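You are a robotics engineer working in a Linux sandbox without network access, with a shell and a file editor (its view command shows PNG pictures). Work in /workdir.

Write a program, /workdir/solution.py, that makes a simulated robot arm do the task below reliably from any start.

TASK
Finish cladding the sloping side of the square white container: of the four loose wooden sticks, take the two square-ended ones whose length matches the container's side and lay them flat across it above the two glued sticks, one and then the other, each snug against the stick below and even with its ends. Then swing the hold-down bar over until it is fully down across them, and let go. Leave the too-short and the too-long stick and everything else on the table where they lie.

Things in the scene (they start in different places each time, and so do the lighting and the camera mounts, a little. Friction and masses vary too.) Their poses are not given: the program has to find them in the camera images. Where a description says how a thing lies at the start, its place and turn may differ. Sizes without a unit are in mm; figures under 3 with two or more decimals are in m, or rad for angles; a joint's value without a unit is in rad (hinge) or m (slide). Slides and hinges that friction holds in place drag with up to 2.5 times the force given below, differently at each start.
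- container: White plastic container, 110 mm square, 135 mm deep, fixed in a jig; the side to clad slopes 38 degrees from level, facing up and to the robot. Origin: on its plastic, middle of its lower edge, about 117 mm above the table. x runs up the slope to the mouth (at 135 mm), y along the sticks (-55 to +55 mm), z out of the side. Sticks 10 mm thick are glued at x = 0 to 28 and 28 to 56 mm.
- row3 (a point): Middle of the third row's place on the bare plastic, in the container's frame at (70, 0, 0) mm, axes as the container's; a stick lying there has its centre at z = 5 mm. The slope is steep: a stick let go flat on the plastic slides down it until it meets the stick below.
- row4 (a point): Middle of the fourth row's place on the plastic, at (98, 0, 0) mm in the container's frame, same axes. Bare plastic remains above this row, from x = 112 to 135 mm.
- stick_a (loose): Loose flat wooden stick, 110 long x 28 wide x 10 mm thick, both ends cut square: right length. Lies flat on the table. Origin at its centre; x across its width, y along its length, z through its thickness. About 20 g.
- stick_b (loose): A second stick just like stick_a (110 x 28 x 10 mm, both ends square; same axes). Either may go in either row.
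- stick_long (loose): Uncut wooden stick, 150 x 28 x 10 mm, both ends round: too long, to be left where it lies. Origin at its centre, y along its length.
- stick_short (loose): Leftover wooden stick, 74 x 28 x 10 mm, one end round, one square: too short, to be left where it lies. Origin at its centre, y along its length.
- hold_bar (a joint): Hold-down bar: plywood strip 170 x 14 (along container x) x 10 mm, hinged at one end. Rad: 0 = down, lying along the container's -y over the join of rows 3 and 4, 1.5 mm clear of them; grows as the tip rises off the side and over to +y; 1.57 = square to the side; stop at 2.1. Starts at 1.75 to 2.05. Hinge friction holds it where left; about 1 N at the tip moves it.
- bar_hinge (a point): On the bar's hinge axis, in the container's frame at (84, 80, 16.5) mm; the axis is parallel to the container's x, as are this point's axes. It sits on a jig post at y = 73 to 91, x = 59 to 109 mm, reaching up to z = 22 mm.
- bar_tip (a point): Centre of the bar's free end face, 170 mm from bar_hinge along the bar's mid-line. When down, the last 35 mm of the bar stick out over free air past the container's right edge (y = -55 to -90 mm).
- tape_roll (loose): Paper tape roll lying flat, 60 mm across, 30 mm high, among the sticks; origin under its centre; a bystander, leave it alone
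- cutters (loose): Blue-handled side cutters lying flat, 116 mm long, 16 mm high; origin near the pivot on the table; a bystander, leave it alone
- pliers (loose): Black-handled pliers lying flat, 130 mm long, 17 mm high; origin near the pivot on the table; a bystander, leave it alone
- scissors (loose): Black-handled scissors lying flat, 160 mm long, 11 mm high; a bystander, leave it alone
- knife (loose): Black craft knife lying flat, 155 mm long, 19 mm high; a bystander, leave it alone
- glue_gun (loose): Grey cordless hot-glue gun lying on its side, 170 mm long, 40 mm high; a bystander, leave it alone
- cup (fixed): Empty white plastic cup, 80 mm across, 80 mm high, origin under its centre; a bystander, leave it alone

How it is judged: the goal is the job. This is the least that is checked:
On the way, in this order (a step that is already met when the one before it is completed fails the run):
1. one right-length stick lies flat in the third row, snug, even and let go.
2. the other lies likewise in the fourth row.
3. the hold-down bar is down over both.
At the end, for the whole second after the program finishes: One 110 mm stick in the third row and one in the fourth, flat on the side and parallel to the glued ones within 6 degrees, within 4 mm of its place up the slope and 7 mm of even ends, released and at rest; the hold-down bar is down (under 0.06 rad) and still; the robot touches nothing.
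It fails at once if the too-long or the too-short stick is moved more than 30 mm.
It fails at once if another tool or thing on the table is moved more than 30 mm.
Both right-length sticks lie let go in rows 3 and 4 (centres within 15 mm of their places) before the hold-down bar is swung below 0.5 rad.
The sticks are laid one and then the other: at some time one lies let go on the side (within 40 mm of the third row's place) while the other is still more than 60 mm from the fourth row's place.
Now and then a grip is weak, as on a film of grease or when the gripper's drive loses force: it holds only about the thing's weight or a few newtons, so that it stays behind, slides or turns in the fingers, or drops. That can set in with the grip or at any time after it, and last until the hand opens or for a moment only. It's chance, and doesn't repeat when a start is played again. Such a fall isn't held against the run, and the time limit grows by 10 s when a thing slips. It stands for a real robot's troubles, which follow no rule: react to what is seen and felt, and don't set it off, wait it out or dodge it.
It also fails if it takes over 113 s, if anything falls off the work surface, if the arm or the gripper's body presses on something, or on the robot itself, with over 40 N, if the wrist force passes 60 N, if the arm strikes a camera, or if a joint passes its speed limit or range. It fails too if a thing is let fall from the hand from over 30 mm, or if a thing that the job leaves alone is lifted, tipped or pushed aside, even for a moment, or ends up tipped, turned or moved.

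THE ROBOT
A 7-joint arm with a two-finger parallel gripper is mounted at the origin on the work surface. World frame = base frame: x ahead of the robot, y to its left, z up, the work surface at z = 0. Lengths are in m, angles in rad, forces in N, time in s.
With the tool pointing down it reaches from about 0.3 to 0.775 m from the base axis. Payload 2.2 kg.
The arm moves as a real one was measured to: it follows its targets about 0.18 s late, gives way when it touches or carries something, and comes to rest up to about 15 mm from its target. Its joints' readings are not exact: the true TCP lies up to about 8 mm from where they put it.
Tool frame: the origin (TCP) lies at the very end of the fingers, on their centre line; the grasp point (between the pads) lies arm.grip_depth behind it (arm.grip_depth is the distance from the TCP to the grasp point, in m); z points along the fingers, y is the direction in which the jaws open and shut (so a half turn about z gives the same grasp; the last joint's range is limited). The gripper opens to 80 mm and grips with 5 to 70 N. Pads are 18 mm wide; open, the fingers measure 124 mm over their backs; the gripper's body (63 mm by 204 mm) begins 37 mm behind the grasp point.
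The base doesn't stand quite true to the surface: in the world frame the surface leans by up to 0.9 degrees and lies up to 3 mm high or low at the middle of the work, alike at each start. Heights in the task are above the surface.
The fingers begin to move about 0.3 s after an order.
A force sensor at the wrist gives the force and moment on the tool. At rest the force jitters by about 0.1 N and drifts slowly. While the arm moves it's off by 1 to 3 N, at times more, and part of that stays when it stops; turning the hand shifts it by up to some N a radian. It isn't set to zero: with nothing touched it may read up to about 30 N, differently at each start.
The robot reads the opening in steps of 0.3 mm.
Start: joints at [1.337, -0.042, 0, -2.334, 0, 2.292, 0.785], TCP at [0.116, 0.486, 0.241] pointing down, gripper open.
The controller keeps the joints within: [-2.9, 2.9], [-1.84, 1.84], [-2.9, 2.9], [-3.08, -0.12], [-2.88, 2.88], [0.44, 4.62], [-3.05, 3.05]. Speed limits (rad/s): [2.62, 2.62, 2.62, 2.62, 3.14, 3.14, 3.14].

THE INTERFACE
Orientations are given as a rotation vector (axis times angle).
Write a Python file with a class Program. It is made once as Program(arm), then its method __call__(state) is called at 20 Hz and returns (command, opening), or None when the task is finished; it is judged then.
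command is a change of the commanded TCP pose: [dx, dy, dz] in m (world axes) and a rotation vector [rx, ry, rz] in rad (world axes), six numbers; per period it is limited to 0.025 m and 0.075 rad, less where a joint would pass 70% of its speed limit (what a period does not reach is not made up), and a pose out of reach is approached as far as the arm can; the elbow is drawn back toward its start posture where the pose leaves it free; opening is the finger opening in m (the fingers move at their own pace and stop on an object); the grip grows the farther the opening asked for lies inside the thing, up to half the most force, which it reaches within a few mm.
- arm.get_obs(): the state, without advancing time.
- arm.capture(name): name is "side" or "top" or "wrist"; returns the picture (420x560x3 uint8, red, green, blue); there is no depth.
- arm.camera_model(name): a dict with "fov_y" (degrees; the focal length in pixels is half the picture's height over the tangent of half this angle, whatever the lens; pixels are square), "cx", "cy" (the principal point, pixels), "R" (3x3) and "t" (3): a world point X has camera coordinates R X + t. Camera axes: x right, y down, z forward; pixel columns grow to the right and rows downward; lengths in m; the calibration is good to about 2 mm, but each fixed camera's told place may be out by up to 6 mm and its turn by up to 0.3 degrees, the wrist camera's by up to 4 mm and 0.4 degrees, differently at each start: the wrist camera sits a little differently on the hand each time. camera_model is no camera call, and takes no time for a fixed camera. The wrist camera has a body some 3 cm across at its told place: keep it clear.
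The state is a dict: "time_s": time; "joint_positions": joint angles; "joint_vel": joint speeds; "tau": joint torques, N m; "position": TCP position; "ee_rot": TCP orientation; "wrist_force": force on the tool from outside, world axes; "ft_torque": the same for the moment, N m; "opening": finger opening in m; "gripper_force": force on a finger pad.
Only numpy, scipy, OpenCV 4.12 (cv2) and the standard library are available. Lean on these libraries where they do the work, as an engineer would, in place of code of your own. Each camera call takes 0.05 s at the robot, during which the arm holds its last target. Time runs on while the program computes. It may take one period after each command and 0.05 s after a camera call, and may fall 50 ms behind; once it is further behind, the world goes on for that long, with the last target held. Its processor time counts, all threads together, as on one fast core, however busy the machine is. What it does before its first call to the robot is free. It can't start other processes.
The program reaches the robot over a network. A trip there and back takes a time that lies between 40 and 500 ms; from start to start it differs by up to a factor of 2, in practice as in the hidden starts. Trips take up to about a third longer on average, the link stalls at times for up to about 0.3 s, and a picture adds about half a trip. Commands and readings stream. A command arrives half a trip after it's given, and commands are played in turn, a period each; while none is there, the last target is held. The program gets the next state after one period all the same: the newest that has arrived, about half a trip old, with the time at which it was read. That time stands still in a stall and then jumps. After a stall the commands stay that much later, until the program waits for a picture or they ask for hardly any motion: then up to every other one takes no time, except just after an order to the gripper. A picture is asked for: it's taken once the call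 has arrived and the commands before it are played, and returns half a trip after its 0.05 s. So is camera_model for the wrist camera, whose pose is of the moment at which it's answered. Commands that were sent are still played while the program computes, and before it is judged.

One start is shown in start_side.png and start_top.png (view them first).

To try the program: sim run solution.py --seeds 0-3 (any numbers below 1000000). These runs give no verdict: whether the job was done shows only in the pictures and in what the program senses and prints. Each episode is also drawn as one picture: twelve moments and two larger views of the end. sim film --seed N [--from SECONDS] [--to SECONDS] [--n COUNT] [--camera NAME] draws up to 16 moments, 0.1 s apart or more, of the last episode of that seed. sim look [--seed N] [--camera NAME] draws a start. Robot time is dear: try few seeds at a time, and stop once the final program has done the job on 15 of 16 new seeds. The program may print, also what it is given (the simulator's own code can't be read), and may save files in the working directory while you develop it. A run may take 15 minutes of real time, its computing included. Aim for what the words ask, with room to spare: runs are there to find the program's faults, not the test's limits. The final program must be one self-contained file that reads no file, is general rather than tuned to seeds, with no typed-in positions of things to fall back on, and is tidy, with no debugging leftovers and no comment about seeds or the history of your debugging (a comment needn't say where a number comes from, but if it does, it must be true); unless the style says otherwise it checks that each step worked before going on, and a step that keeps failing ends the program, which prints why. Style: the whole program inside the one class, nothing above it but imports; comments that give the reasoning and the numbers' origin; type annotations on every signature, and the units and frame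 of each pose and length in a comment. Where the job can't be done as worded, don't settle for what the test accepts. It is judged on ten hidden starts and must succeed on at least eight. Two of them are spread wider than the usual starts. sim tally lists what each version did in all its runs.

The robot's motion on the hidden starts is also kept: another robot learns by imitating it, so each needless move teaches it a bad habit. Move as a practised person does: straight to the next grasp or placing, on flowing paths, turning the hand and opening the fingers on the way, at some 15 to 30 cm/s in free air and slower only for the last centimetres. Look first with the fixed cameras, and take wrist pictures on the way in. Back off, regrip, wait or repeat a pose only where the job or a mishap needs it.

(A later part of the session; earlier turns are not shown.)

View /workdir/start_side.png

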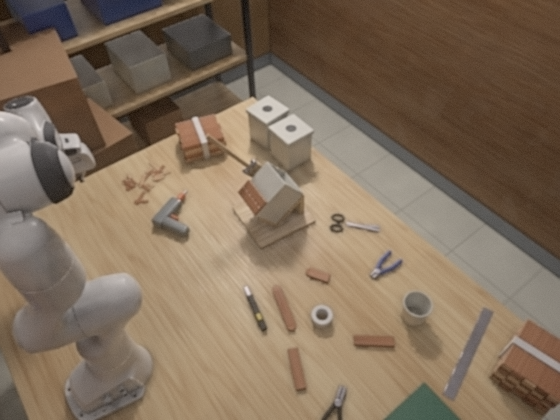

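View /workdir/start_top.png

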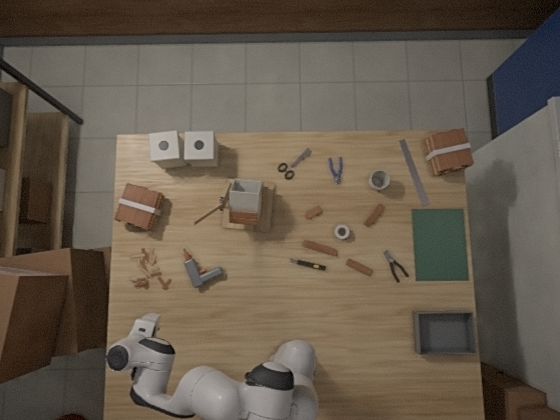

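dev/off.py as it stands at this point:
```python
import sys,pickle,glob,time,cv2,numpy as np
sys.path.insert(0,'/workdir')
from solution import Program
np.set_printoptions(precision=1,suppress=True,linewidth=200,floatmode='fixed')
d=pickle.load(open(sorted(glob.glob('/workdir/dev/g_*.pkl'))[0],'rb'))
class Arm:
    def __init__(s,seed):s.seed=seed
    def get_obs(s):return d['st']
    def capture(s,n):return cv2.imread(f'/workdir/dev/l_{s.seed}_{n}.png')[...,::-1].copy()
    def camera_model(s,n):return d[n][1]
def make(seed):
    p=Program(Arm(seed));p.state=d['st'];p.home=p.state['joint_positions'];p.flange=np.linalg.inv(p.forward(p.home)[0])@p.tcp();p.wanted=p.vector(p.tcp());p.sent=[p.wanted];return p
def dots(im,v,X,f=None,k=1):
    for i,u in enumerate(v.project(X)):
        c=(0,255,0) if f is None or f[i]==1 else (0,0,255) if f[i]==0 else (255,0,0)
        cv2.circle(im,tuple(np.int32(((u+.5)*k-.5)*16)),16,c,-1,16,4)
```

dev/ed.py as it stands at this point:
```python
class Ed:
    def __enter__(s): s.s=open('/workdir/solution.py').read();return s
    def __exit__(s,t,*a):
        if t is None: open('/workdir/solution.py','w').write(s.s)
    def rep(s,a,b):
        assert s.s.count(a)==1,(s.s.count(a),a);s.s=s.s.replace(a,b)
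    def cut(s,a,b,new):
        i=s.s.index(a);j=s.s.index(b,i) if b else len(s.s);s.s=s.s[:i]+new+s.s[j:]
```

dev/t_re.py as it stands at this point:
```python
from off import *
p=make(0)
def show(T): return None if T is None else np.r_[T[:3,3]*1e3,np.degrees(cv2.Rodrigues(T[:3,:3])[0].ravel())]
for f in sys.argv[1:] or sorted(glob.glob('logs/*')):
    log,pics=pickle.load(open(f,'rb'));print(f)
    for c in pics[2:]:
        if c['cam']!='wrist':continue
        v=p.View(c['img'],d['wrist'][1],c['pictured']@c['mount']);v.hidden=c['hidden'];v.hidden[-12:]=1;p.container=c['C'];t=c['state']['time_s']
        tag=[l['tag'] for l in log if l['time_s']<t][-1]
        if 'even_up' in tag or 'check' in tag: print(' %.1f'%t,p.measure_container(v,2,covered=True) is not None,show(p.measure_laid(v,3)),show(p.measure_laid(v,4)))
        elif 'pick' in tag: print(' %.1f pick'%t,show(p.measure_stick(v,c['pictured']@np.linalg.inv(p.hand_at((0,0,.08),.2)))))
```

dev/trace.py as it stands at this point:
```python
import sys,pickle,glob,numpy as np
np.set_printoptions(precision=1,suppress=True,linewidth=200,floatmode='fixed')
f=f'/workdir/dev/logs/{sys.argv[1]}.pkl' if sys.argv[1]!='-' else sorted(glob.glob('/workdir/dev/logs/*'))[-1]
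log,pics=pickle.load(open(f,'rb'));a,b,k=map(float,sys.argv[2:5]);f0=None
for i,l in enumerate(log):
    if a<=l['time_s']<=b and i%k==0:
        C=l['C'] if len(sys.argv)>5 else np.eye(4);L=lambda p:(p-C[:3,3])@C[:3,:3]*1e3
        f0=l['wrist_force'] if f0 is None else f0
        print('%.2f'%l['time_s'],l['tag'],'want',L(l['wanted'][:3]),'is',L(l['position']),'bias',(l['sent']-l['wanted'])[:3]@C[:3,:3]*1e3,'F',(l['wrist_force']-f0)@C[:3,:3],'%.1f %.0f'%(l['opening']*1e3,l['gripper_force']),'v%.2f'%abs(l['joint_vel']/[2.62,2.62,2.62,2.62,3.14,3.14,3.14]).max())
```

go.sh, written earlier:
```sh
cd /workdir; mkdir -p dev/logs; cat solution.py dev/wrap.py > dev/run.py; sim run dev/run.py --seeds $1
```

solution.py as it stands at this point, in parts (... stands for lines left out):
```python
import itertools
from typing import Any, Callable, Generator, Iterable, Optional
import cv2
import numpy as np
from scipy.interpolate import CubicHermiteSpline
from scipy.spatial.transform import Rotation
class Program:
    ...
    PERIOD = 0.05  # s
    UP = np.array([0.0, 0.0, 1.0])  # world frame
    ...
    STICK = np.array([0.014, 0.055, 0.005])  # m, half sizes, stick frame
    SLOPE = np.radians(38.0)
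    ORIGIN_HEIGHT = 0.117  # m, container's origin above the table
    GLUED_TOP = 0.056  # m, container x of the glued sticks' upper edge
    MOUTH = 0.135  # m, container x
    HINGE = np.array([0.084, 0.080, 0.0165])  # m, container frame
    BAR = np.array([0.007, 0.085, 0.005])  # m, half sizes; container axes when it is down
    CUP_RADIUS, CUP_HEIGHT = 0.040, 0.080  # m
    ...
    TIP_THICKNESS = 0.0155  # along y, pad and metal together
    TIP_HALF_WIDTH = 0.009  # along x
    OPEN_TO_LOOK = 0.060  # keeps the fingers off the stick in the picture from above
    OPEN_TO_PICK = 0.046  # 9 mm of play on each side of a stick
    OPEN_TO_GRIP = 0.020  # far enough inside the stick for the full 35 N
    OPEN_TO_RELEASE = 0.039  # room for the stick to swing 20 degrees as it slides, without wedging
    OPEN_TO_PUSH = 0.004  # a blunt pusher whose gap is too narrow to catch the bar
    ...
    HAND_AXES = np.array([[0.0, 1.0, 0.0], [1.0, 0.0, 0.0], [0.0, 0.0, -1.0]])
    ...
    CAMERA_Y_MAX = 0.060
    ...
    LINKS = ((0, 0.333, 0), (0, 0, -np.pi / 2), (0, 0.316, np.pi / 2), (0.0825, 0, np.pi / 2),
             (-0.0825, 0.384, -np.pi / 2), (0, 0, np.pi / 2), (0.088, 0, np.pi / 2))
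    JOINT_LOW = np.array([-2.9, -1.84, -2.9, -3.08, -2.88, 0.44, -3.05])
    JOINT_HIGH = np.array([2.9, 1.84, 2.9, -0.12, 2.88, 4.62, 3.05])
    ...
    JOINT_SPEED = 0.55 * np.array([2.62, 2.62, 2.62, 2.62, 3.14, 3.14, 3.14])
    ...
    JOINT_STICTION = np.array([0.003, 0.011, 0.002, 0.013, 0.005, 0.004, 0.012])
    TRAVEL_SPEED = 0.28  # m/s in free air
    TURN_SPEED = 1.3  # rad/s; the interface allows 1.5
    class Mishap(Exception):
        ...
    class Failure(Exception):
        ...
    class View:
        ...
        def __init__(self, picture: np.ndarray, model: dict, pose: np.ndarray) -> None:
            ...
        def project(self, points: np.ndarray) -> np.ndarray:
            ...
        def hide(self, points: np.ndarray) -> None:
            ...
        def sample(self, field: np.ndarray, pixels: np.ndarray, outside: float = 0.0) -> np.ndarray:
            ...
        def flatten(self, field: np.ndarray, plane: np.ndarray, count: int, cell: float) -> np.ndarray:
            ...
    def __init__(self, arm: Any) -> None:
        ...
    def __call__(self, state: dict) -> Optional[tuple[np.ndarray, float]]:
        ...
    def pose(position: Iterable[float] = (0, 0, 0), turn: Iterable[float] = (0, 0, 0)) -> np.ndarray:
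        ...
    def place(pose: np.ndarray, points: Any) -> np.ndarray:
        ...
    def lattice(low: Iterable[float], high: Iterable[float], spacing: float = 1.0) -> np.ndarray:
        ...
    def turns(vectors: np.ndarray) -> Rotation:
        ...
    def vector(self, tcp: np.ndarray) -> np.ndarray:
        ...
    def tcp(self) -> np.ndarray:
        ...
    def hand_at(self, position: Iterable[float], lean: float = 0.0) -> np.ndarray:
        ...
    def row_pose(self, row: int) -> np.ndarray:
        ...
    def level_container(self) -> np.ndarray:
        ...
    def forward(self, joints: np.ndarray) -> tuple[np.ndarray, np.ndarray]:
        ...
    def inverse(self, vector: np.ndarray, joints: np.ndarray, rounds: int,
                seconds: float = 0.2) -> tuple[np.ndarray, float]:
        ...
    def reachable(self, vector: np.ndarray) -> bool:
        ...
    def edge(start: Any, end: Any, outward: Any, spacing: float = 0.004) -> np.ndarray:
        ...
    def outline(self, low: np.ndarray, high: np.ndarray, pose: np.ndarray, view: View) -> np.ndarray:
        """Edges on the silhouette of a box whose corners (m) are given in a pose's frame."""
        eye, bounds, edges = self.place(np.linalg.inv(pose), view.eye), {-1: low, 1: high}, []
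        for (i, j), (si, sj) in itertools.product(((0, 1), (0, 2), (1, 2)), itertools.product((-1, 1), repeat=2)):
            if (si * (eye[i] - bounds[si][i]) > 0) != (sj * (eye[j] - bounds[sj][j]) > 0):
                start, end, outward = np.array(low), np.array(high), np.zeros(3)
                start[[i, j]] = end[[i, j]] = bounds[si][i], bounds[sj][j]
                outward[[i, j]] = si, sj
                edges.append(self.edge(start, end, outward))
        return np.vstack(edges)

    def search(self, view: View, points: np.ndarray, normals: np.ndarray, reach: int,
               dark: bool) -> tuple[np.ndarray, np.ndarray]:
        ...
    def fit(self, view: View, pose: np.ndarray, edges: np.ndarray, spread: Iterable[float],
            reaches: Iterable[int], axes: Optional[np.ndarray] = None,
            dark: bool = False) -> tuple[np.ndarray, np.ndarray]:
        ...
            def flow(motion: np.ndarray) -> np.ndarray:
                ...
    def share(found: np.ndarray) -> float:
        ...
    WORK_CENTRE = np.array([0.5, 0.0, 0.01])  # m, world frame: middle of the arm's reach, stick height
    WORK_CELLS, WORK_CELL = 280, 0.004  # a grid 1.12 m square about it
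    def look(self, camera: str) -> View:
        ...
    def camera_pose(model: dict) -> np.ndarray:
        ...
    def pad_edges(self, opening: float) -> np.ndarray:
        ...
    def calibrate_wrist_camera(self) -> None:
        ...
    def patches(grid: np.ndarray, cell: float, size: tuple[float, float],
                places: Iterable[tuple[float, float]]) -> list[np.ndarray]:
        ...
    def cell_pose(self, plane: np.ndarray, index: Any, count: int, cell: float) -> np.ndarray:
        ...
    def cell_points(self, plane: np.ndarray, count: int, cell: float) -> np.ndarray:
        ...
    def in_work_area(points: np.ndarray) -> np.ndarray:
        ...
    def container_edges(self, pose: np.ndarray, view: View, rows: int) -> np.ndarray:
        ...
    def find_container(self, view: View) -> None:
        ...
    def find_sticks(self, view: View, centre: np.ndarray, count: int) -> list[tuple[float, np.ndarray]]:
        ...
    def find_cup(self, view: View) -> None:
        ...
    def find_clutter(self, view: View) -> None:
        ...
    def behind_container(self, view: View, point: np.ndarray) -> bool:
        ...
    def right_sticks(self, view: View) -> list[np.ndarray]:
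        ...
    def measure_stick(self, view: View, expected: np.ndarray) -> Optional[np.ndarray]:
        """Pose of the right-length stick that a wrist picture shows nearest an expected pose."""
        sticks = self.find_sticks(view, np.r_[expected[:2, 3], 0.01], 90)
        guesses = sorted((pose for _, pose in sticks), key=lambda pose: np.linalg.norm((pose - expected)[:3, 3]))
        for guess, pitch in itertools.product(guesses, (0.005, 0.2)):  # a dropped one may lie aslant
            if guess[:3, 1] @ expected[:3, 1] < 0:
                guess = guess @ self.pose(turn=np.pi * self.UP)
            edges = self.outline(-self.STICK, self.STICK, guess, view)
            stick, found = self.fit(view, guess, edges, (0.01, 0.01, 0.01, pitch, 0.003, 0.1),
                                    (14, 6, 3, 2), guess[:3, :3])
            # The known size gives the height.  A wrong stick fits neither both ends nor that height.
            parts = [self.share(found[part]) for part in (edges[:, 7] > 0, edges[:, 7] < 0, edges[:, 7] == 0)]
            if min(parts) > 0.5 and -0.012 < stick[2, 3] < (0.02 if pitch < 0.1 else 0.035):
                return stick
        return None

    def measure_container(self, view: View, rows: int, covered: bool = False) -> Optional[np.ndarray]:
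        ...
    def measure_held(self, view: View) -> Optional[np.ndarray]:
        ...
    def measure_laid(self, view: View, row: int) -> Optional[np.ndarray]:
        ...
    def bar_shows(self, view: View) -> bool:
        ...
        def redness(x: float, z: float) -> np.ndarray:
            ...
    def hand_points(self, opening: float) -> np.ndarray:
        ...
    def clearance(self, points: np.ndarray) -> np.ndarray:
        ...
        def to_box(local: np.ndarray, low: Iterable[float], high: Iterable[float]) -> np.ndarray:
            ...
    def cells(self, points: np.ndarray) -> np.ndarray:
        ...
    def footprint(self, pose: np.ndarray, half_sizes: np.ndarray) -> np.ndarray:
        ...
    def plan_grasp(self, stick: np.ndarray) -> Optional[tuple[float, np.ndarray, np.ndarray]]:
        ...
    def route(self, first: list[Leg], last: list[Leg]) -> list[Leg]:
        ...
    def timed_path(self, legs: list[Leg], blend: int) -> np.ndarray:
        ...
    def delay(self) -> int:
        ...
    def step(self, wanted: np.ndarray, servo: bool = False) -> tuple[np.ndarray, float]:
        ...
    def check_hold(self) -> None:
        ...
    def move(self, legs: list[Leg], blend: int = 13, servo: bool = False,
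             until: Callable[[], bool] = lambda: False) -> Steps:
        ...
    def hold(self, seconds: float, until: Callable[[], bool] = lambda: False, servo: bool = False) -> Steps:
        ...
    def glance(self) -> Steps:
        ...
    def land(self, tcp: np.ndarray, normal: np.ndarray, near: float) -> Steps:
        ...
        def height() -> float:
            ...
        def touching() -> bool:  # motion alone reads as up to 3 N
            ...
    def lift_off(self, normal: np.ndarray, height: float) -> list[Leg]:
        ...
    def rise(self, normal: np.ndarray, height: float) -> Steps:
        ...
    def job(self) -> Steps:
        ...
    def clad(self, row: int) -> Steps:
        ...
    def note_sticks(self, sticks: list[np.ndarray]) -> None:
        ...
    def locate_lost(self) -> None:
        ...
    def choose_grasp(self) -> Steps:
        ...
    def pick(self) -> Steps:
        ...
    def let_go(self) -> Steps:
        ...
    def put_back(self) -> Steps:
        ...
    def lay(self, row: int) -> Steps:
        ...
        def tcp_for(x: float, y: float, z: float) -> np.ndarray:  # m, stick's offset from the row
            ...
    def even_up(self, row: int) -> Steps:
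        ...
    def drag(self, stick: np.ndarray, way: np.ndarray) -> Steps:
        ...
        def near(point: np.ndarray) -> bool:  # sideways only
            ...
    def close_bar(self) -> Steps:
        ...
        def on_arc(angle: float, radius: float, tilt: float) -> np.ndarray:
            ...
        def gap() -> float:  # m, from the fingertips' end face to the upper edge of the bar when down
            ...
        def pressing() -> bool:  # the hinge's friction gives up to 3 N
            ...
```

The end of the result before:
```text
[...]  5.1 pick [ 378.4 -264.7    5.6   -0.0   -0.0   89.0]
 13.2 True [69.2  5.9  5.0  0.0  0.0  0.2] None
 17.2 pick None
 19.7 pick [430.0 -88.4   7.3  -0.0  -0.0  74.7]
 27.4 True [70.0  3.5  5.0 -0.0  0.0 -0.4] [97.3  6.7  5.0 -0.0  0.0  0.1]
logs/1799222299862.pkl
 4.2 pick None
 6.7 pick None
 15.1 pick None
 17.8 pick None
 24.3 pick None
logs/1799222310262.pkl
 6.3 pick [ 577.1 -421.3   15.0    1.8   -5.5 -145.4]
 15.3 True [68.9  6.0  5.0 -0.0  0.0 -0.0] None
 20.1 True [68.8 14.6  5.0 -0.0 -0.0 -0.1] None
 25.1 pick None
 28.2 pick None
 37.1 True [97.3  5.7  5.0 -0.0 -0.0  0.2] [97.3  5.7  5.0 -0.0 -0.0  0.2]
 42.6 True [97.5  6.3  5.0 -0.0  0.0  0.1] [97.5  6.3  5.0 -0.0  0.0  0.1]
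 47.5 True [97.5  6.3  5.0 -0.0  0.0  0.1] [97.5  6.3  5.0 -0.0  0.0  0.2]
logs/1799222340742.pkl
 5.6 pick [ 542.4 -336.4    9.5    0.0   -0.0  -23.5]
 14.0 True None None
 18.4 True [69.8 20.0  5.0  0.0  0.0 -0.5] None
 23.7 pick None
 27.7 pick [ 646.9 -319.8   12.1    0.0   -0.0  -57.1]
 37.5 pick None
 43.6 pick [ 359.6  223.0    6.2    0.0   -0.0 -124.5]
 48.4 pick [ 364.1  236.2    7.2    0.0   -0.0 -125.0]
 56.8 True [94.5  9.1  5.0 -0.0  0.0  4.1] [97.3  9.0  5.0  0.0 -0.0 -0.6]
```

```bash
cd /workdir/dev; cat > t_one.py <<'E'
from off import *
p=make(0);log,pics=pickle.load(open(f'logs/{sys.argv[1]}.pkl','rb'));c=min([c for c in pics if c['cam']=='wrist'],key=lambda c:abs(c['state']['time_s']-float(sys.argv[2])))
def show(T): return None if T is None else np.r_[T[:3,3]*1e3,np.degrees(cv2.Rodrigues(T[:3,:3])[0].ravel())]
v=p.View(c['img'],d['wrist'][1],c['pictured']@c['mount']);v.hidden=c['hidden'];ims=[];fit=p.fit;p.container=c['C'];p.held=c['held'];p.pictured=c['pictured'];p.mount=c['mount']
def spy(view,pose,edges,*a,**k):
    T,f=fit(view,pose,edges,*a,**k);im=c['img'][...,::-1].copy();im[v.hidden>0]//=2;dots(im,v,p.place(T,edges[:,:3]),f);ims.append(im);print(show(pose),show(T),'%.2f'%p.share(f));return T,f
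p.fit=spy
print(show(eval(sys.argv[3]) if len(sys.argv)>3 else p.measure_stick(v,c['pictured']@np.linalg.inv(p.hand_at((0,0,.08),.2)))))
ims=ims[:6]
while len(ims)%3:ims.append(ims[0]*0)
cv2.imwrite('a.png',np.vstack([np.hstack(ims[i:i+3]) for i in range(0,len(ims),3)]))
E
python3 t_one.py 1799222310262 6.3
```

View /workdir/dev/a.png

```text
[ 583.3 -430.7    5.0    0.0    0.0   37.5] [ 583.1 -430.9    5.0    0.0    0.0   35.5] 0.70
[ 577.0 -422.3    5.0   -0.0    0.0 -144.5] [ 577.3 -421.3   16.5   -0.0   -0.0 -145.9] 0.95
[ 577.0 -422.3    5.0   -0.0    0.0 -144.5] [ 577.1 -421.3   15.0    1.8   -5.5 -145.4] 1.00
[ 577.1 -421.3   15.0    1.8   -5.5 -145.4]
```

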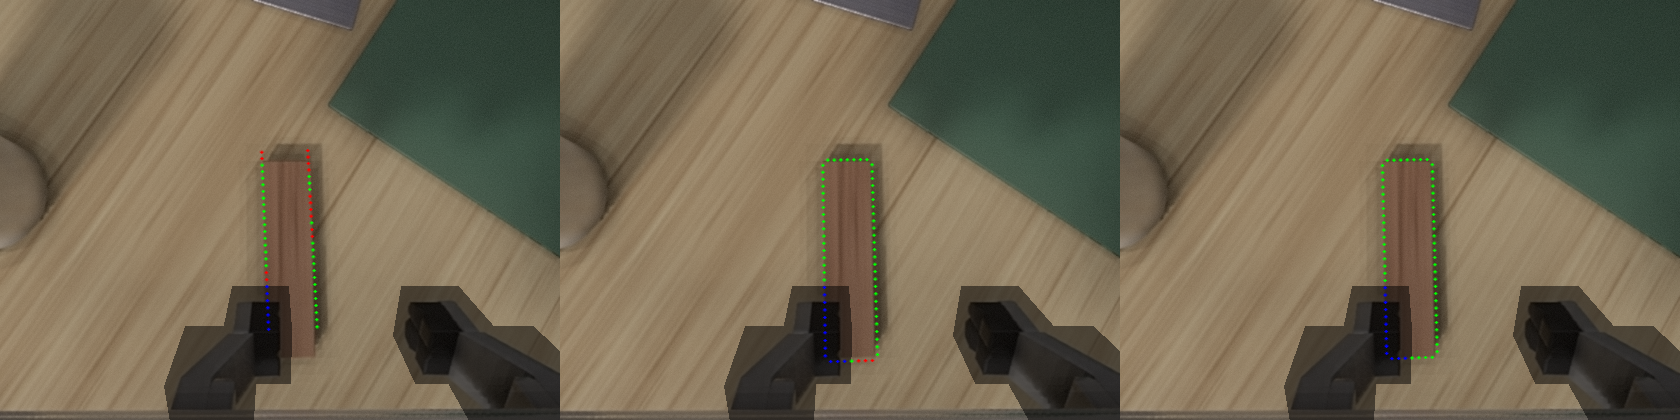

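```bash
cd /workdir; python3 - <<'E'
import sys;sys.path.insert(0,'dev')
from ed import Ed
with Ed() as e:
    e.rep("edges.append(self.edge(start, end, outward))","# Short ends get as many points as long sides, for they set the scale.\n                edges.append(self.edge(start, end, outward, 0.005 if j == 1 else np.ptp([start, end], axis=0).max() / 20))")
    e.rep("-0.012 < stick[2, 3] < (0.02 if pitch < 0.1 else 0.035)","-0.015 < stick[2, 3] < 0.035")
E
cd dev; python3 t_one.py 1799222310262 6.3; python3 t_re.py | grep -v None$; bash go.sh 1-4
```

```text
[ 583.3 -430.7    5.0    0.0    0.0   37.5] [ 583.2 -430.8    5.0    0.0    0.0   35.6] 0.74
[ 577.0 -422.3    5.0   -0.0    0.0 -144.4] [ 577.5 -422.0   13.7    0.0   -0.0 -145.7] 0.98
[ 577.5 -422.0   13.7    0.0   -0.0 -145.7]
logs/1799221972559.pkl
 6.3 pick [543.0 -85.6   8.3   0.0   0.0  86.4]
 18.7 pick [ 645.3 -147.6   10.6   -0.0    0.0  -47.8]
logs/1799222299364.pkl
 5.1 pick [ 378.2 -264.7    5.9   -0.0   -0.0   88.9]
 19.7 pick [430.0 -88.4   7.3  -0.0  -0.0  74.7]
 27.4 True [70.0  3.6  5.0 -0.0  0.0 -0.4] [97.3  6.7  5.0 -0.0  0.0  0.1]
logs/1799222299862.pkl
logs/1799222310262.pkl
 6.3 pick [ 577.5 -422.0   13.7    0.0   -0.0 -145.7]
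 28.2 pick [ 587.5 -139.5    8.7   -0.0    0.0   51.2]
 37.1 True [97.3  5.7  5.0 -0.0 -0.0  0.1] [97.3  5.7  5.0 -0.0 -0.0  0.2]
 42.6 True [97.5  6.3  5.0 -0.0  0.0  0.1] [97.5  6.3  5.0 -0.0  0.0  0.1]
 47.5 True [97.5  6.3  5.0 -0.0  0.0  0.1] [97.5  6.3  5.0 -0.0  0.0  0.2]
logs/1799222340742.pkl
 5.6 pick [ 542.4 -336.5    9.1    0.0   -0.0  -23.6]
 27.7 pick [ 646.9 -319.9   11.6    0.0   -0.0  -57.0]
 43.6 pick [ 359.6  223.0    6.1    0.0   -0.0 -124.4]
 48.4 pick [ 364.1  236.2    7.1    0.0   -0.0 -124.9]
 56.8 True [94.2  9.1  5.0 -0.0  0.0  4.4] [97.3  9.0  5.0  0.0 -0.0 -0.5]
seed 1: ran (31.7 s, 0.22 s of it while the program computed)
  peaks (forces smoothed over 0.04 s; joint_speed as a share of its limit): {'wrist_N': 9.1, 'joint_speed': 0.56}
  printed:
    0.5 GRASP at [492.0, -31.8, 5.0, 0.0, -0.0, 73.8] off 0 lean 28 yaw 164 C [545.2, 294.9, 0.0, 0.0, 0.0, 11.1]
    4.4 stick [504.7, -45.4, 7.3, 0.0, 0.0, 73.9] d [-9.6, -16.0, 2.3, 0.0, -0.0, 0.1]
    6.0 land 1.5s err(tool) [0.6, 0.3, -4.8, -0.1, 0.0, -0.8] h 4.5 F -0.4
    9.4 held [0.0, -0.4, 0.1] change [-0.1, 1.6, -2.6, -1.3, -0.0, -0.4]
    9.4 cont [-1.6, 3.2, 3.0, 1.1, -0.0, 1.4]
    10.5 land 1.1s err(tool) [-0.5, -1.5, -2.9, 0.1, -0.7, 0.3] h 2.3 F 0.1
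    12.0 cont [0.4, -0.4, 1.4, -0.1, -0.0, -0.1]
    12.0 LAID 3 [68.0, 3.5, 5.0, 0.0, 0.0, 0.2]
    12.0 GRASP at [533.9, -376.6, 5.0, -0.0, -0.0, 29.4] off -18 lean 22 yaw 119 C [554.2, 283.8, 0.0, 0.0, 0.0, 12.8]
    15.7 stick [531.0, -380.8, 10.6, -0.0, -0.0, 29.3] d [-4.6, -2.2, 5.6, -0.0, -0.0, -0.1]
    17.3 land 1.6s err(tool) [1.2, 0.1, -4.4, 0.0, 0.1, -0.5] h 4.5 F -0.4
    21.9 held [0.0, -18.4, -0.6] change [0.2, 1.6, -1.8, 0.5, 0.0, -0.9]
    21.9 cont [1.1, 0.3, 0.4, -0.2, -0.0, -0.3]
    23.2 land 1.3s err(tool) [-0.2, -0.2, -3.1, 0.1, 0.0, 0.0] h 2.8 F 0.6
    24.8 cont [0.7, 0.6, 1.7, -0.1, -0.0, -0.1]
    24.8 LAID 4 [96.6, 4.6, 5.0, 0.0, -0.0, 0.2]
    30.3 bar True
    log 1799222593646 trip 0.15
seed 2: ran (35.29 s, 0.25 s of it while the program computed)
  peaks (forces smoothed over 0.04 s; joint_speed as a share of its limit): {'wrist_N': 26.26, 'joint_speed': 0.6}
  printed:
    0.7 GRASP at [545.1, -333.1, 5.0, 0.0, 0.0, -23.1] off -10 lean 8 yaw 67 C [481.3, 246.0, 0.0, 0.0, 0.0, -11.7]
    5.6 stick [541.7, -336.8, 8.6, 0.0, -0.0, -23.5] d [-1.6, -4.7, 3.6, 0.0, 0.0, -0.4]
    7.2 land 1.5s err(tool) [0.9, 0.7, -4.8, 0.0, 0.0, -0.1] h 4.9 F 0.3
    11.9 held [0.0, -9.9, -2.1] change [-0.7, 1.5, 1.6, -0.1, 0.0, 0.3]
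    11.9 cont [-4.9, 6.4, 3.0, -0.0, -0.0, -0.0]
    13.2 land 1.3s err(tool) [0.8, -1.5, -2.4, -0.1, -0.5, -0.3] h 2.5 F 0.4
    14.9 cont [-0.8, -0.1, 0.2, -0.0, -0.0, -0.1]
    14.9 LAID 3 [69.4, 0.2, 5.0, -0.0, 0.0, -0.2]
    14.9 GRASP at [646.5, -320.0, 5.0, -0.0, 0.0, -56.9] off -36 lean 8 yaw 33 C [473.6, 249.7, 0.0, 0.0, 0.0, -11.7]
    18.5 stick [643.2, -319.1, 7.6, -0.0, -0.0, -57.0] d [-2.6, -2.3, 2.6, -0.0, -0.0, -0.1]
    20.0 land 1.4s err(tool) [1.2, 0.8, -4.0, -0.2, -0.4, 0.8] h 4.2 F 0.8
    24.3 held [0.0, -34.8, -1.8] change [-1.7, 1.3, 0.3, -1.3, -0.0, 1.1]
    24.3 cont [1.2, -3.8, -0.5, -0.2, -0.0, -0.2]
    25.9 land 1.6s err(tool) [3.1, 0.4, -2.4, 0.3, 0.8, 0.6] h 2.9 F -0.7
    27.8 cont [-1.2, -0.5, -3.0, 0.0, -0.0, 0.0]
    27.8 LAID 4 [97.3, -0.6, 5.0, -0.0, -0.0, 0.0]
    33.9 bar True
    log 1799222601164 trip 0.18
seed 3: ran (37.27 s, 0.26 s of it while the program computed)
  peaks (forces smoothed over 0.04 s; joint_speed as a share of its limit): {'wrist_N': 7.97, 'joint_speed': 0.67}
  printed:
    0.7 GRASP at [374.5, -267.3, 5.0, 0.0, -0.0, 89.5] off 0 lean 22 yaw 179 C [528.8, 96.9, 0.0, 0.0, 0.0, 1.8]
    5.2 stick [379.1, -264.8, 4.1, -0.0, -0.0, 88.9] d [2.6, -4.6, -0.9, -0.0, -0.0, -0.6]
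    6.8 land 1.6s err(tool) [2.6, 2.1, -4.1, -0.1, -0.0, -0.2] h 4.8 F 0.7
    10.6 held [0.0, 1.1, -0.6] change [-0.5, -1.4, 0.3, -0.8, 0.0, 0.1]
    10.6 cont [-1.7, 0.9, 3.6, 0.2, -0.0, 0.2]
    11.8 land 1.2s err(tool) [0.6, -0.6, -2.3, 0.3, 0.1, 0.2] h 2.3 F -0.2
    13.6 cont [-0.6, -0.4, 0.4, 0.0, -0.0, 0.0]
    13.6 LAID 3 [69.1, 0.2, 5.0, -0.0, 0.0, 0.2]
    13.6 GRASP at [429.9, -88.9, 5.0, 0.0, 0.0, -104.6] off 0 lean 22 yaw -15 C [529.9, 100.3, 0.0, 0.0, 0.0, 2.1]
    17.0 stick [425.7, -85.9, 6.0, -0.0, 0.0, -106.2] d [-1.9, -4.8, 1.0, -0.0, 0.0, -1.6]
    18.5 land 1.4s err(tool) [1.7, 0.3, -4.4, -0.9, -0.5, -0.6] h 4.7 F -0.6
    Row 4: the stick slipped out of the fingers
    20.3 GRASP at [425.7, -85.9, 6.0, -0.0, 0.0, -106.2] off 0 lean 22 yaw -16 C [529.9, 100.3, 0.0, 0.0, 0.0, 2.1]
    21.6 stick [420.8, -95.0, 5.5, 0.0, -0.0, -107.9] d [10.0, -2.2, -0.5, 0.0, -0.0, -1.6]
    23.1 land 1.5s err(tool) [2.9, 2.6, -3.8, -0.9, -0.2, -0.1] h 4.6 F -0.2
    27.0 held [0.0, 0.3, -0.9] change [-0.4, -1.5, -2.2, -2.0, -0.0, -0.1]
    27.0 cont [-0.0, -0.6, -0.3, -0.0, -0.0, -0.1]
    28.3 land 1.2s err(tool) [1.3, -0.9, -2.0, 0.5, -0.3, 0.0] h 2.4 F 1.4
    29.9 cont [-0.7, 0.6, 0.5, 0.1, 0.0, 0.2]
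    29.9 LAID 4 [97.4, -1.3, 5.0, -0.0, -0.0, 0.2]
    35.9 bar True
    log 1799222605477 trip 0.21
seed 4: ran (41.84 s, 0.32 s of it while the program computed)
  peaks (forces smoothed over 0.04 s; joint_speed as a share of its limit): {'wrist_N': 9.6, 'joint_speed': 0.59}
  printed:
    0.9 GRASP at [564.5, -422.4, 5.0, -0.0, -0.0, -148.0] off 0 lean 28 yaw -58 C [564.4, 117.7, 0.0, 0.0, 0.0, -12.6]
    6.2 stick [576.8, -421.5, 15.1, -0.0, 0.0, -146.0] d [-10.9, 5.8, 10.1, -0.0, -0.0, 2.0]
    7.6 land 1.4s err(tool) [-0.4, 0.7, -5.8, -0.4, -0.1, 0.7] h 4.9 F -0.1
    12.2 held [0.0, 2.1, 0.2] change [-0.6, -2.4, -2.8, -0.3, -0.0, -0.3]
    12.2 cont [-1.2, -2.9, 9.2, 0.4, -0.0, 0.5]
    13.4 land 1.3s err(tool) [0.8, -1.3, -2.2, 0.2, 0.3, 0.1] h 2.3 F -0.4
    15.4 cont [-2.8, 1.0, -4.4, -0.2, 0.0, -0.3]
    15.4 LAID 3 [69.1, 5.4, 5.0, -0.0, -0.0, 0.0]
    Row 3: the stick is -1 mm up the slope and 5 mm across
    17.0 land 1.6s err(tool) [0.4, -3.9, -4.2, 0.4, -0.3, -0.1] h 3.9 F -0.1
    22.2 cont [-1.6, 1.0, -4.3, -0.1, -0.0, -0.2]
    22.2 LAID 3 [68.9, 1.3, 5.0, -0.0, 0.0, -0.1]
    22.2 GRASP at [590.5, -133.8, 5.0, -0.0, 0.0, 51.8] off -9 lean 28 yaw 142 C [569.6, 117.1, 0.0, 0.0, 0.0, -12.0]
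    25.0 stick [587.9, -139.6, 8.8, 0.0, -0.0, 51.0] d [-6.2, -1.6, 3.8, 0.0, -0.0, -0.8]
    26.5 land 1.5s err(tool) [1.9, 0.7, -4.0, 0.1, 0.3, 0.0] h 4.4 F 0.2
    30.5 held [0.0, -10.2, 0.6] change [-0.2, 1.3, 0.0, -0.3, -0.0, -0.1]
    30.5 cont [-3.3, -0.8, -3.0, -0.3, -0.0, -0.4]
    31.7 land 1.3s err(tool) [1.2, -1.1, -2.4, 0.3, 0.2, 0.1] h 2.7 F 1.0
    33.6 cont [-0.2, 1.1, -6.4, 0.1, -0.0, 0.2]
    33.6 LAID 4 [97.4, 3.4, 5.0, -0.0, -0.0, 0.1]
    40.4 bar True
    log 1799222604349 trip 0.27
seed 1 drawn, picture: /workdir/pics/film_12_1.png
seed 2 drawn, picture: /workdir/pics/film_12_2.png
seed 3 drawn, picture: /workdir/pics/film_12_3.png
seed 4 drawn, picture: /workdir/pics/film_12_4.png
4 run
```

```bash
cd /workdir/dev; python3 trace.py 1799222604349 13 15.3 2 c; echo; python3 trace.py 1799222593646 22.9 24.6 2 c; echo; python3 trace.py 1799222605477 18.6 20.6 1; python3 - <<'E'
import pickle,numpy as np
log,_=pickle.load(open('logs/1799222601164.pkl','rb'));F=np.array([l['wrist_force'] for l in log]);F=np.linalg.norm(F-F[0],axis=1)
for i in np.argsort(-F)[:5]:print(log[i]['time_s'],log[i]['tag'],F[i])
E
python3 t_one.py 1799222593646 12 "p.measure_laid(v,3)"
```

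View /workdir/dev/a.png

```text
13.05 clad/lay/land/land/move want [95.6  4.6  7.6] is [95.2  2.7 26.3] bias [ 6.4  3.1 -3.4] F [0.0 0.0 0.0] 27.0 35 v0.11
13.17 clad/lay/land/land/move want [95.6  4.6  7.5] is [94.8  3.4 17.9] bias [ 6.9  3.1 -3.2] F [-0.2 -0.3 -1.5] 27.0 35 v0.07
13.26 clad/lay/land/land/hold want [95.6  4.6  7.5] is [94.4  3.6 13.7] bias [ 7.4  3.2 -3.2] F [-0.2  0.1 -0.9] 27.0 35 v0.05
13.33 clad/lay/land/land/hold want [95.6  4.6  7.5] is [94.3  3.9 11.4] bias [ 7.6  3.3 -3.3] F [-0.7 -0.1  0.1] 27.0 35 v0.05
13.47 clad/lay/let_go/hold want [95.6  4.6  7.5] is [94.4  4.5  8.8] bias [ 7.6  3.2 -3.4] F [-0.3 -0.5 -0.5] 27.0 35 v0.04
13.57 clad/lay/let_go/hold want [95.6  4.6  7.5] is [94.7  4.9  7.8] bias [ 7.5  3.0 -3.5] F [-0.6 -0.4  0.0] 27.0 35 v0.04
13.66 clad/lay/let_go/hold want [95.6  4.6  7.5] is [95.1  5.2  7.5] bias [ 7.5  2.8 -3.4] F [-0.6 -0.3  0.9] 27.0 35 v0.04
13.74 clad/lay/let_go/hold want [95.6  4.6  7.5] is [95.6  5.7  7.4] bias [ 7.5  2.6 -3.3] F [-0.6 -0.8  1.6] 27.0 35 v0.04
13.85 clad/lay/let_go/hold want [95.6  4.6  7.5] is [96.1  6.4  7.4] bias [ 7.4  2.2 -3.3] F [-0.5 -1.0  2.6] 27.0 35 v0.04
13.97 clad/lay/let_go/hold want [95.6  4.6  7.5] is [96.4  7.1  7.3] bias [ 7.2  1.7 -3.3] F [-0.7 -1.0  3.5] 27.0 35 v0.04
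14.06 clad/lay/let_go/hold want [95.6  4.6  7.5] is [96.4  7.2  7.2] bias [ 7.0  1.2 -3.3] F [-0.2  0.1 -0.3] 28.5 0 v0.03
14.16 clad/even_up/rise/move want [100.7   5.6   5.4] is [96.2  6.5  6.1] bias [0.0 0.0 0.0] F [-0.1 -0.2 -0.5] 36.5 0 v0.03
14.28 clad/even_up/rise/move want [96.0  5.0 10.7] is [96.1  5.9  5.2] bias [0.0 0.0 0.0] F [-0.5 -0.2 -0.5] 38.8 0 v0.03
14.37 clad/even_up/rise/move want [94.6  4.8 19.8] is [96.1  5.8  4.7] bias [0.0 0.0 0.0] F [-0.2 -0.2 -0.3] 39.1 0 v0.03
14.47 clad/even_up/rise/move want [94.6  4.8 35.5] is [95.9  5.6  4.3] bias [0.0 0.0 0.0] F [-0.0 -0.3 -0.2] 39.1 0 v0.03
14.57 clad/even_up/rise/move want [94.6  4.8 55.1] is [95.8  5.4  4.1] bias [0.0 0.0 0.0] F [-0.1 -0.3 -0.1] 39.1 0 v0.03
14.67 clad/even_up/rise/move want [94.6  4.8 69.9] is [95.7  5.6  4.1] bias [0.0 0.0 0.0] F [-0.2 -0.3 -0.4] 39.1 0 v0.04
14.74 clad/even_up/rise/move want [94.6  4.8 73.4] is [95.7  6.2  4.5] bias [0.0 0.0 0.0] F [-0.5 -1.0 -0.8] 39.1 0 v0.05
14.85 clad/even_up/glance/hold want [94.6  4.8 73.4] is [95.9  8.0  7.8] bias [0.0 0.0 0.0] F [-0.5 -1.0 -2.0] 39.1 0 v0.06

22.97 clad/lay/land/land/move want [123.1 -20.0   5.8] is [119.6 -21.4  11.8] bias [ 9.4  0.4 -1.5] F [0.0 0.0 0.0] 27.5 35 v0.03
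23.06 clad/lay/land/land/hold want [123.1 -20.0   5.8] is [120.5 -21.4  10.2] bias [ 9.4  0.8 -1.4] F [-0.4  0.2  0.2] 27.5 35 v0.04
23.15 clad/lay/land/land/hold want [123.1 -20.0   5.8] is [122.0 -21.4   9.1] bias [ 9.0  1.0 -1.3] F [-0.3 -0.3  0.2] 27.5 35 v0.04
23.27 clad/lay/let_go/hold want [123.1 -20.0   5.8] is [123.7 -21.2   8.2] bias [ 8.5  1.1 -1.7] F [-0.2 -0.3  1.1] 27.5 35 v0.04
23.37 clad/lay/let_go/hold want [123.1 -20.0   5.8] is [124.5 -20.8   7.9] bias [ 8.2  1.1 -2.3] F [-0.4 -0.9  1.8] 27.5 35 v0.03
23.46 clad/lay/let_go/hold want [123.1 -20.0   5.8] is [125.1 -20.0   8.1] bias [ 7.9  1.0 -2.8] F [-0.2 -0.5  1.7] 27.5 35 v0.03
23.57 clad/lay/let_go/hold want [123.1 -20.0   5.8] is [125.5 -18.6   8.1] bias [ 7.5  0.6 -3.2] F [-0.5 -0.2  1.7] 27.5 35 v0.03
23.67 clad/lay/let_go/hold want [123.1 -20.0   5.8] is [125.7 -17.6   7.8] bias [ 7.0 -0.1 -3.3] F [-0.3 -0.6  2.2] 27.5 35 v0.03
23.76 clad/even_up/rise/move want [128.5 -20.2   4.2] is [125.5 -17.3   7.1] bias [0.0 0.0 0.0] F [ 0.1 -0.3  0.5] 32.3 0 v0.03
23.87 clad/even_up/rise/move want [125.2 -20.4  10.7] is [124.8 -17.7   5.7] bias [0.0 0.0 0.0] F [-0.3 -0.2  0.4] 38.3 0 v0.03
23.96 clad/even_up/rise/move want [124.4 -20.5  20.6] is [124.4 -18.3   4.5] bias [0.0 0.0 0.0] F [-0.0  0.1  0.1] 38.8 0 v0.03
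24.07 clad/even_up/rise/move want [124.4 -20.5  36.9] is [124.7 -18.3   4.3] bias [0.0 0.0 0.0] F [-1.1 -0.1  1.0] 39.1 0 v0.03
24.16 clad/even_up/rise/move want [124.4 -20.5  56.4] is [125.4 -18.3   4.9] bias [0.0 0.0 0.0] F [ 0.0 -0.0  0.9] 39.1 0 v0.04
24.26 clad/even_up/rise/move want [124.4 -20.5  70.1] is [125.5 -17.7   6.4] bias [0.0 0.0 0.0] F [ 0.4 -0.3  0.3] 39.1 0 v0.06
24.36 clad/even_up/rise/move want [124.4 -20.5  73.1] is [125.8 -17.3  11.3] bias [0.0 0.0 0.0] F [-0.8 -0.7 -1.0] 39.1 0 v0.09
24.47 clad/even_up/glance/hold want [124.4 -20.5  73.1] is [128.4 -17.2  24.3] bias [0.0 0.0 0.0] F [ 0.3 -0.8 -1.0] 39.1 0 v0.16

18.62 clad/pick/hold want [425.7 -85.9   2.9] is [427.3 -86.5   6.2] bias [ 6.3 -4.3 -0.9] F [0.0 0.0 0.0] 46.1 0 v0.04
18.67 clad/pick/hold want [425.7 -85.9   2.9] is [427.7 -86.7   5.9] bias [ 6.0 -4.2 -1.2] F [-0.7  0.1 -0.2] 46.1 0 v0.04
18.69 clad/pick/hold want [425.7 -85.9   2.9] is [428.0 -86.8   5.8] bias [ 5.9 -4.1 -1.5] F [-0.7  0.0 -0.4] 46.1 0 v0.03
18.74 clad/pick/hold want [425.7 -85.9   2.9] is [428.4 -87.0   5.6] bias [ 5.6 -3.9 -1.8] F [-0.4 -0.1 -0.4] 46.1 0 v0.03
18.82 clad/pick/hold want [425.7 -85.9   2.9] is [429.0 -87.3   5.4] bias [ 5.3 -3.7 -2.0] F [-0.0 -0.3 -0.3] 46.1 0 v0.03
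18.87 clad/pick/hold want [425.7 -85.9   2.9] is [429.3 -87.4   5.3] bias [ 5.3 -3.7 -2.0] F [-0.4 -0.2  0.0] 46.1 0 v0.03
18.89 clad/pick/hold want [425.7 -85.9   2.9] is [429.4 -87.4   5.3] bias [ 5.3 -3.7 -2.0] F [-0.1 -0.3 -0.1] 46.1 0 v0.03
18.97 clad/pick/hold want [425.7 -85.9   2.9] is [429.7 -87.5   5.2] bias [ 5.3 -3.7 -2.0] F [-0.2 -0.2  0.1] 45.9 0 v0.02
19.02 clad/pick/hold want [425.7 -85.9   2.9] is [429.8 -87.4   5.0] bias [ 5.3 -3.7 -2.0] F [-0.4 -0.3 -0.1] 43.3 0 v0.02
19.04 clad/pick/hold want [425.7 -85.9   2.9] is [429.8 -87.4   4.9] bias [ 5.3 -3.7 -2.0] F [-0.2 -0.4 -0.1] 41.3 0 v0.02
19.09 clad/pick/hold want [425.7 -85.9   2.9] is [429.9 -87.2   4.7] bias [ 5.3 -3.7 -2.0] F [-0.3 -0.5 -0.2] 36.8 0 v0.02
19.17 clad/pick/hold want [425.7 -85.9   2.9] is [430.0 -86.9   4.3] bias [ 5.3 -3.7 -2.0] F [-0.2 -0.6 -0.3] 29.5 0 v0.02
19.20 clad/lay/move want [430.9 -89.7   0.9] is [430.1 -86.9   4.2] bias [0.0 0.0 0.0] F [-1.0 -0.3  1.5] 27.5 35 v0.02
19.27 clad/lay/move want [430.5 -89.8   1.0] is [430.3 -86.8   4.2] bias [0.0 0.0 0.0] F [-0.9 -0.5  1.0] 27.2 35 v0.02
19.31 clad/lay/move want [429.4 -90.0   1.5] is [430.3 -86.8   4.2] bias [0.0 0.0 0.0] F [-0.6 -0.6  0.8] 27.2 35 v0.02
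19.34 clad/lay/move want [427.8 -90.3   2.4] is [430.4 -86.8   4.2] bias [0.0 0.0 0.0] F [-0.6 -0.6  0.9] 27.2 35 v0.02
19.39 clad/lay/move want [425.9 -90.6   4.0] is [430.6 -86.9   4.2] bias [0.0 0.0 0.0] F [-0.7 -0.7  0.7] 27.5 26 v0.02
19.46 clad/lay/move want [424.0 -91.0   6.5] is [430.7 -86.8   4.2] bias [0.0 0.0 0.0] F [-0.5 -0.6  0.2] 28.0 3 v0.01
19.52 clad/lay/move want [422.5 -91.2  10.2] is [430.9 -86.9   4.0] bias [0.0 0.0 0.0] F [-0.2 -0.8  0.0] 28.0 2 v0.01
19.57 clad/lay/move want [421.6 -91.4  15.3] is [430.9 -86.9   3.9] bias [0.0 0.0 0.0] F [-0.2 -0.6  0.1] 28.0 2 v0.01
19.59 clad/lay/move want [421.2 -91.5  21.8] is [431.0 -86.9   3.9] bias [0.0 0.0 0.0] F [-0.3 -0.7  0.1] 28.0 2 v0.01
19.64 clad/lay/move want [421.1 -91.5  29.7] is [431.0 -86.9   3.8] bias [0.0 0.0 0.0] F [-0.2 -0.6  0.1] 28.0 2 v0.01
19.68 clad/lay/move want [421.4 -91.2  38.4] is [431.0 -87.0   3.9] bias [0.0 0.0 0.0] F [-0.0 -0.4  0.1] 28.0 2 v0.02
19.74 clad/lay/move want [422.1 -90.4  47.6] is [430.7 -87.2   4.0] bias [0.0 0.0 0.0] F [ 0.1 -0.2  0.1] 28.0 2 v0.02
19.80 clad/lay/move want [423.6 -88.9  56.7] is [430.0 -87.8   4.2] bias [0.0 0.0 0.0] F [ 0.6 -0.6 -0.1] 28.0 2 v0.03
19.84 clad/lay/move want [425.9 -86.4  65.3] is [429.3 -88.4   4.5] bias [0.0 0.0 0.0] F [ 0.5 -0.6 -0.1] 28.0 2 v0.03
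19.91 clad/lay/move want [429.2 -83.0  73.4] is [427.9 -90.0   5.4] bias [0.0 0.0 0.0] F [-0.8 -0.1 -0.5] 28.0 2 v0.05
19.97 clad/lay/move want [433.3 -78.7  81.1] is [426.8 -91.5   7.2] bias [0.0 0.0 0.0] F [-1.1 -0.3 -0.6] 28.0 2 v0.09
20.02 clad/lay/move want [437.9 -73.9  88.5] is [426.1 -93.1  10.9] bias [0.0 0.0 0.0] F [-1.4 -0.5 -0.8] 27.0 1 v0.14
20.07 clad/lay/move want [441.7 -69.9  94.3] is [426.0 -94.1  14.9] bias [0.0 0.0 0.0] F [ 0.1 -0.6 -1.7] 22.9 0 v0.17
20.12 clad/lay/move want [444.5 -66.9  98.6] is [426.6 -94.9  21.3] bias [0.0 0.0 0.0] F [-1.0 -1.8 -2.0] 20.9 0 v0.21
20.15 clad/lay/move want [446.5 -64.9 101.5] is [427.4 -94.9  26.4] bias [0.0 0.0 0.0] F [-1.4 -1.7 -1.4] 20.4 0 v0.23
20.23 clad/lay/move want [447.4 -63.9 103.0] is [430.4 -93.5  39.5] bias [0.0 0.0 0.0] F [-0.9  0.2 -0.6] 20.2 0 v0.28
20.27 clad/pick/move want [447.4 -63.9 103.0] is [432.8 -91.6  47.2] bias [0.0 0.0 0.0] F [ 0.1 -0.8  0.0] 20.2 0 v0.29
20.31 clad/pick/move want [447.0 -64.0 102.8] is [435.7 -89.1  55.0] bias [0.0 0.0 0.0] F [-2.1  0.2 -1.2] 19.9 0 v0.30
20.36 clad/pick/move want [446.3 -64.4 102.4] is [439.6 -85.2  64.1] bias [0.0 0.0 0.0] F [-0.9  0.0  0.1] 19.9 0 v0.32
20.42 clad/pick/move want [444.7 -65.0 101.7] is [444.4 -79.9  74.2] bias [0.0 0.0 0.0] F [-0.5 -1.3 -0.4] 19.9 0 v0.30
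20.47 clad/pick/move want [442.1 -65.9 100.4] is [448.2 -75.4  82.0] bias [0.0 0.0 0.0] F [ 0.1 -1.1  1.4] 19.9 0 v0.26
20.50 clad/pick/move want [438.4 -67.4  98.7] is [450.4 -72.8  86.7] bias [0.0 0.0 0.0] F [-0.5 -0.2  2.0] 19.9 0 v0.23
20.55 clad/pick/move want [433.8 -69.1  96.5] is [452.9 -69.4  92.6] bias [0.0 0.0 0.0] F [ 1.1 -0.7  1.5] 19.9 0 v0.19
20.60 clad/pick/move want [428.5 -71.1  93.9] is [454.2 -66.6  97.0] bias [0.0 0.0 0.0] F [ 0.3 -0.3  1.2] 19.9 0 v0.15
33.1417 close_bar/rise/move 26.838520508250905
33.0917 close_bar/rise/move 26.316932236739678
33.075 close_bar/rise/move 25.95504048307783
33.225 close_bar/rise/move 24.032750350549303
33.0167 close_bar/rise/move 23.883820241894128
[554.2 283.8 118.3   4.2 -37.8  12.3] [553.8 283.3 119.7   4.2 -37.9  12.2] 0.80
[554.2 283.8 118.3   4.2 -37.8  12.3] [553.8 283.3 119.7   4.2 -37.9  12.2] 0.80
[604.6 294.7 166.7   4.2 -37.9  12.2] [603.1 294.4 165.5   4.1 -37.9  12.4] 1.00
[602.4 297.3 165.5   4.1 -37.9  12.4] [602.3 297.8 165.5   4.1 -37.9  12.4] 1.00
[68.0  3.5  5.0  0.0  0.0  0.2]
```

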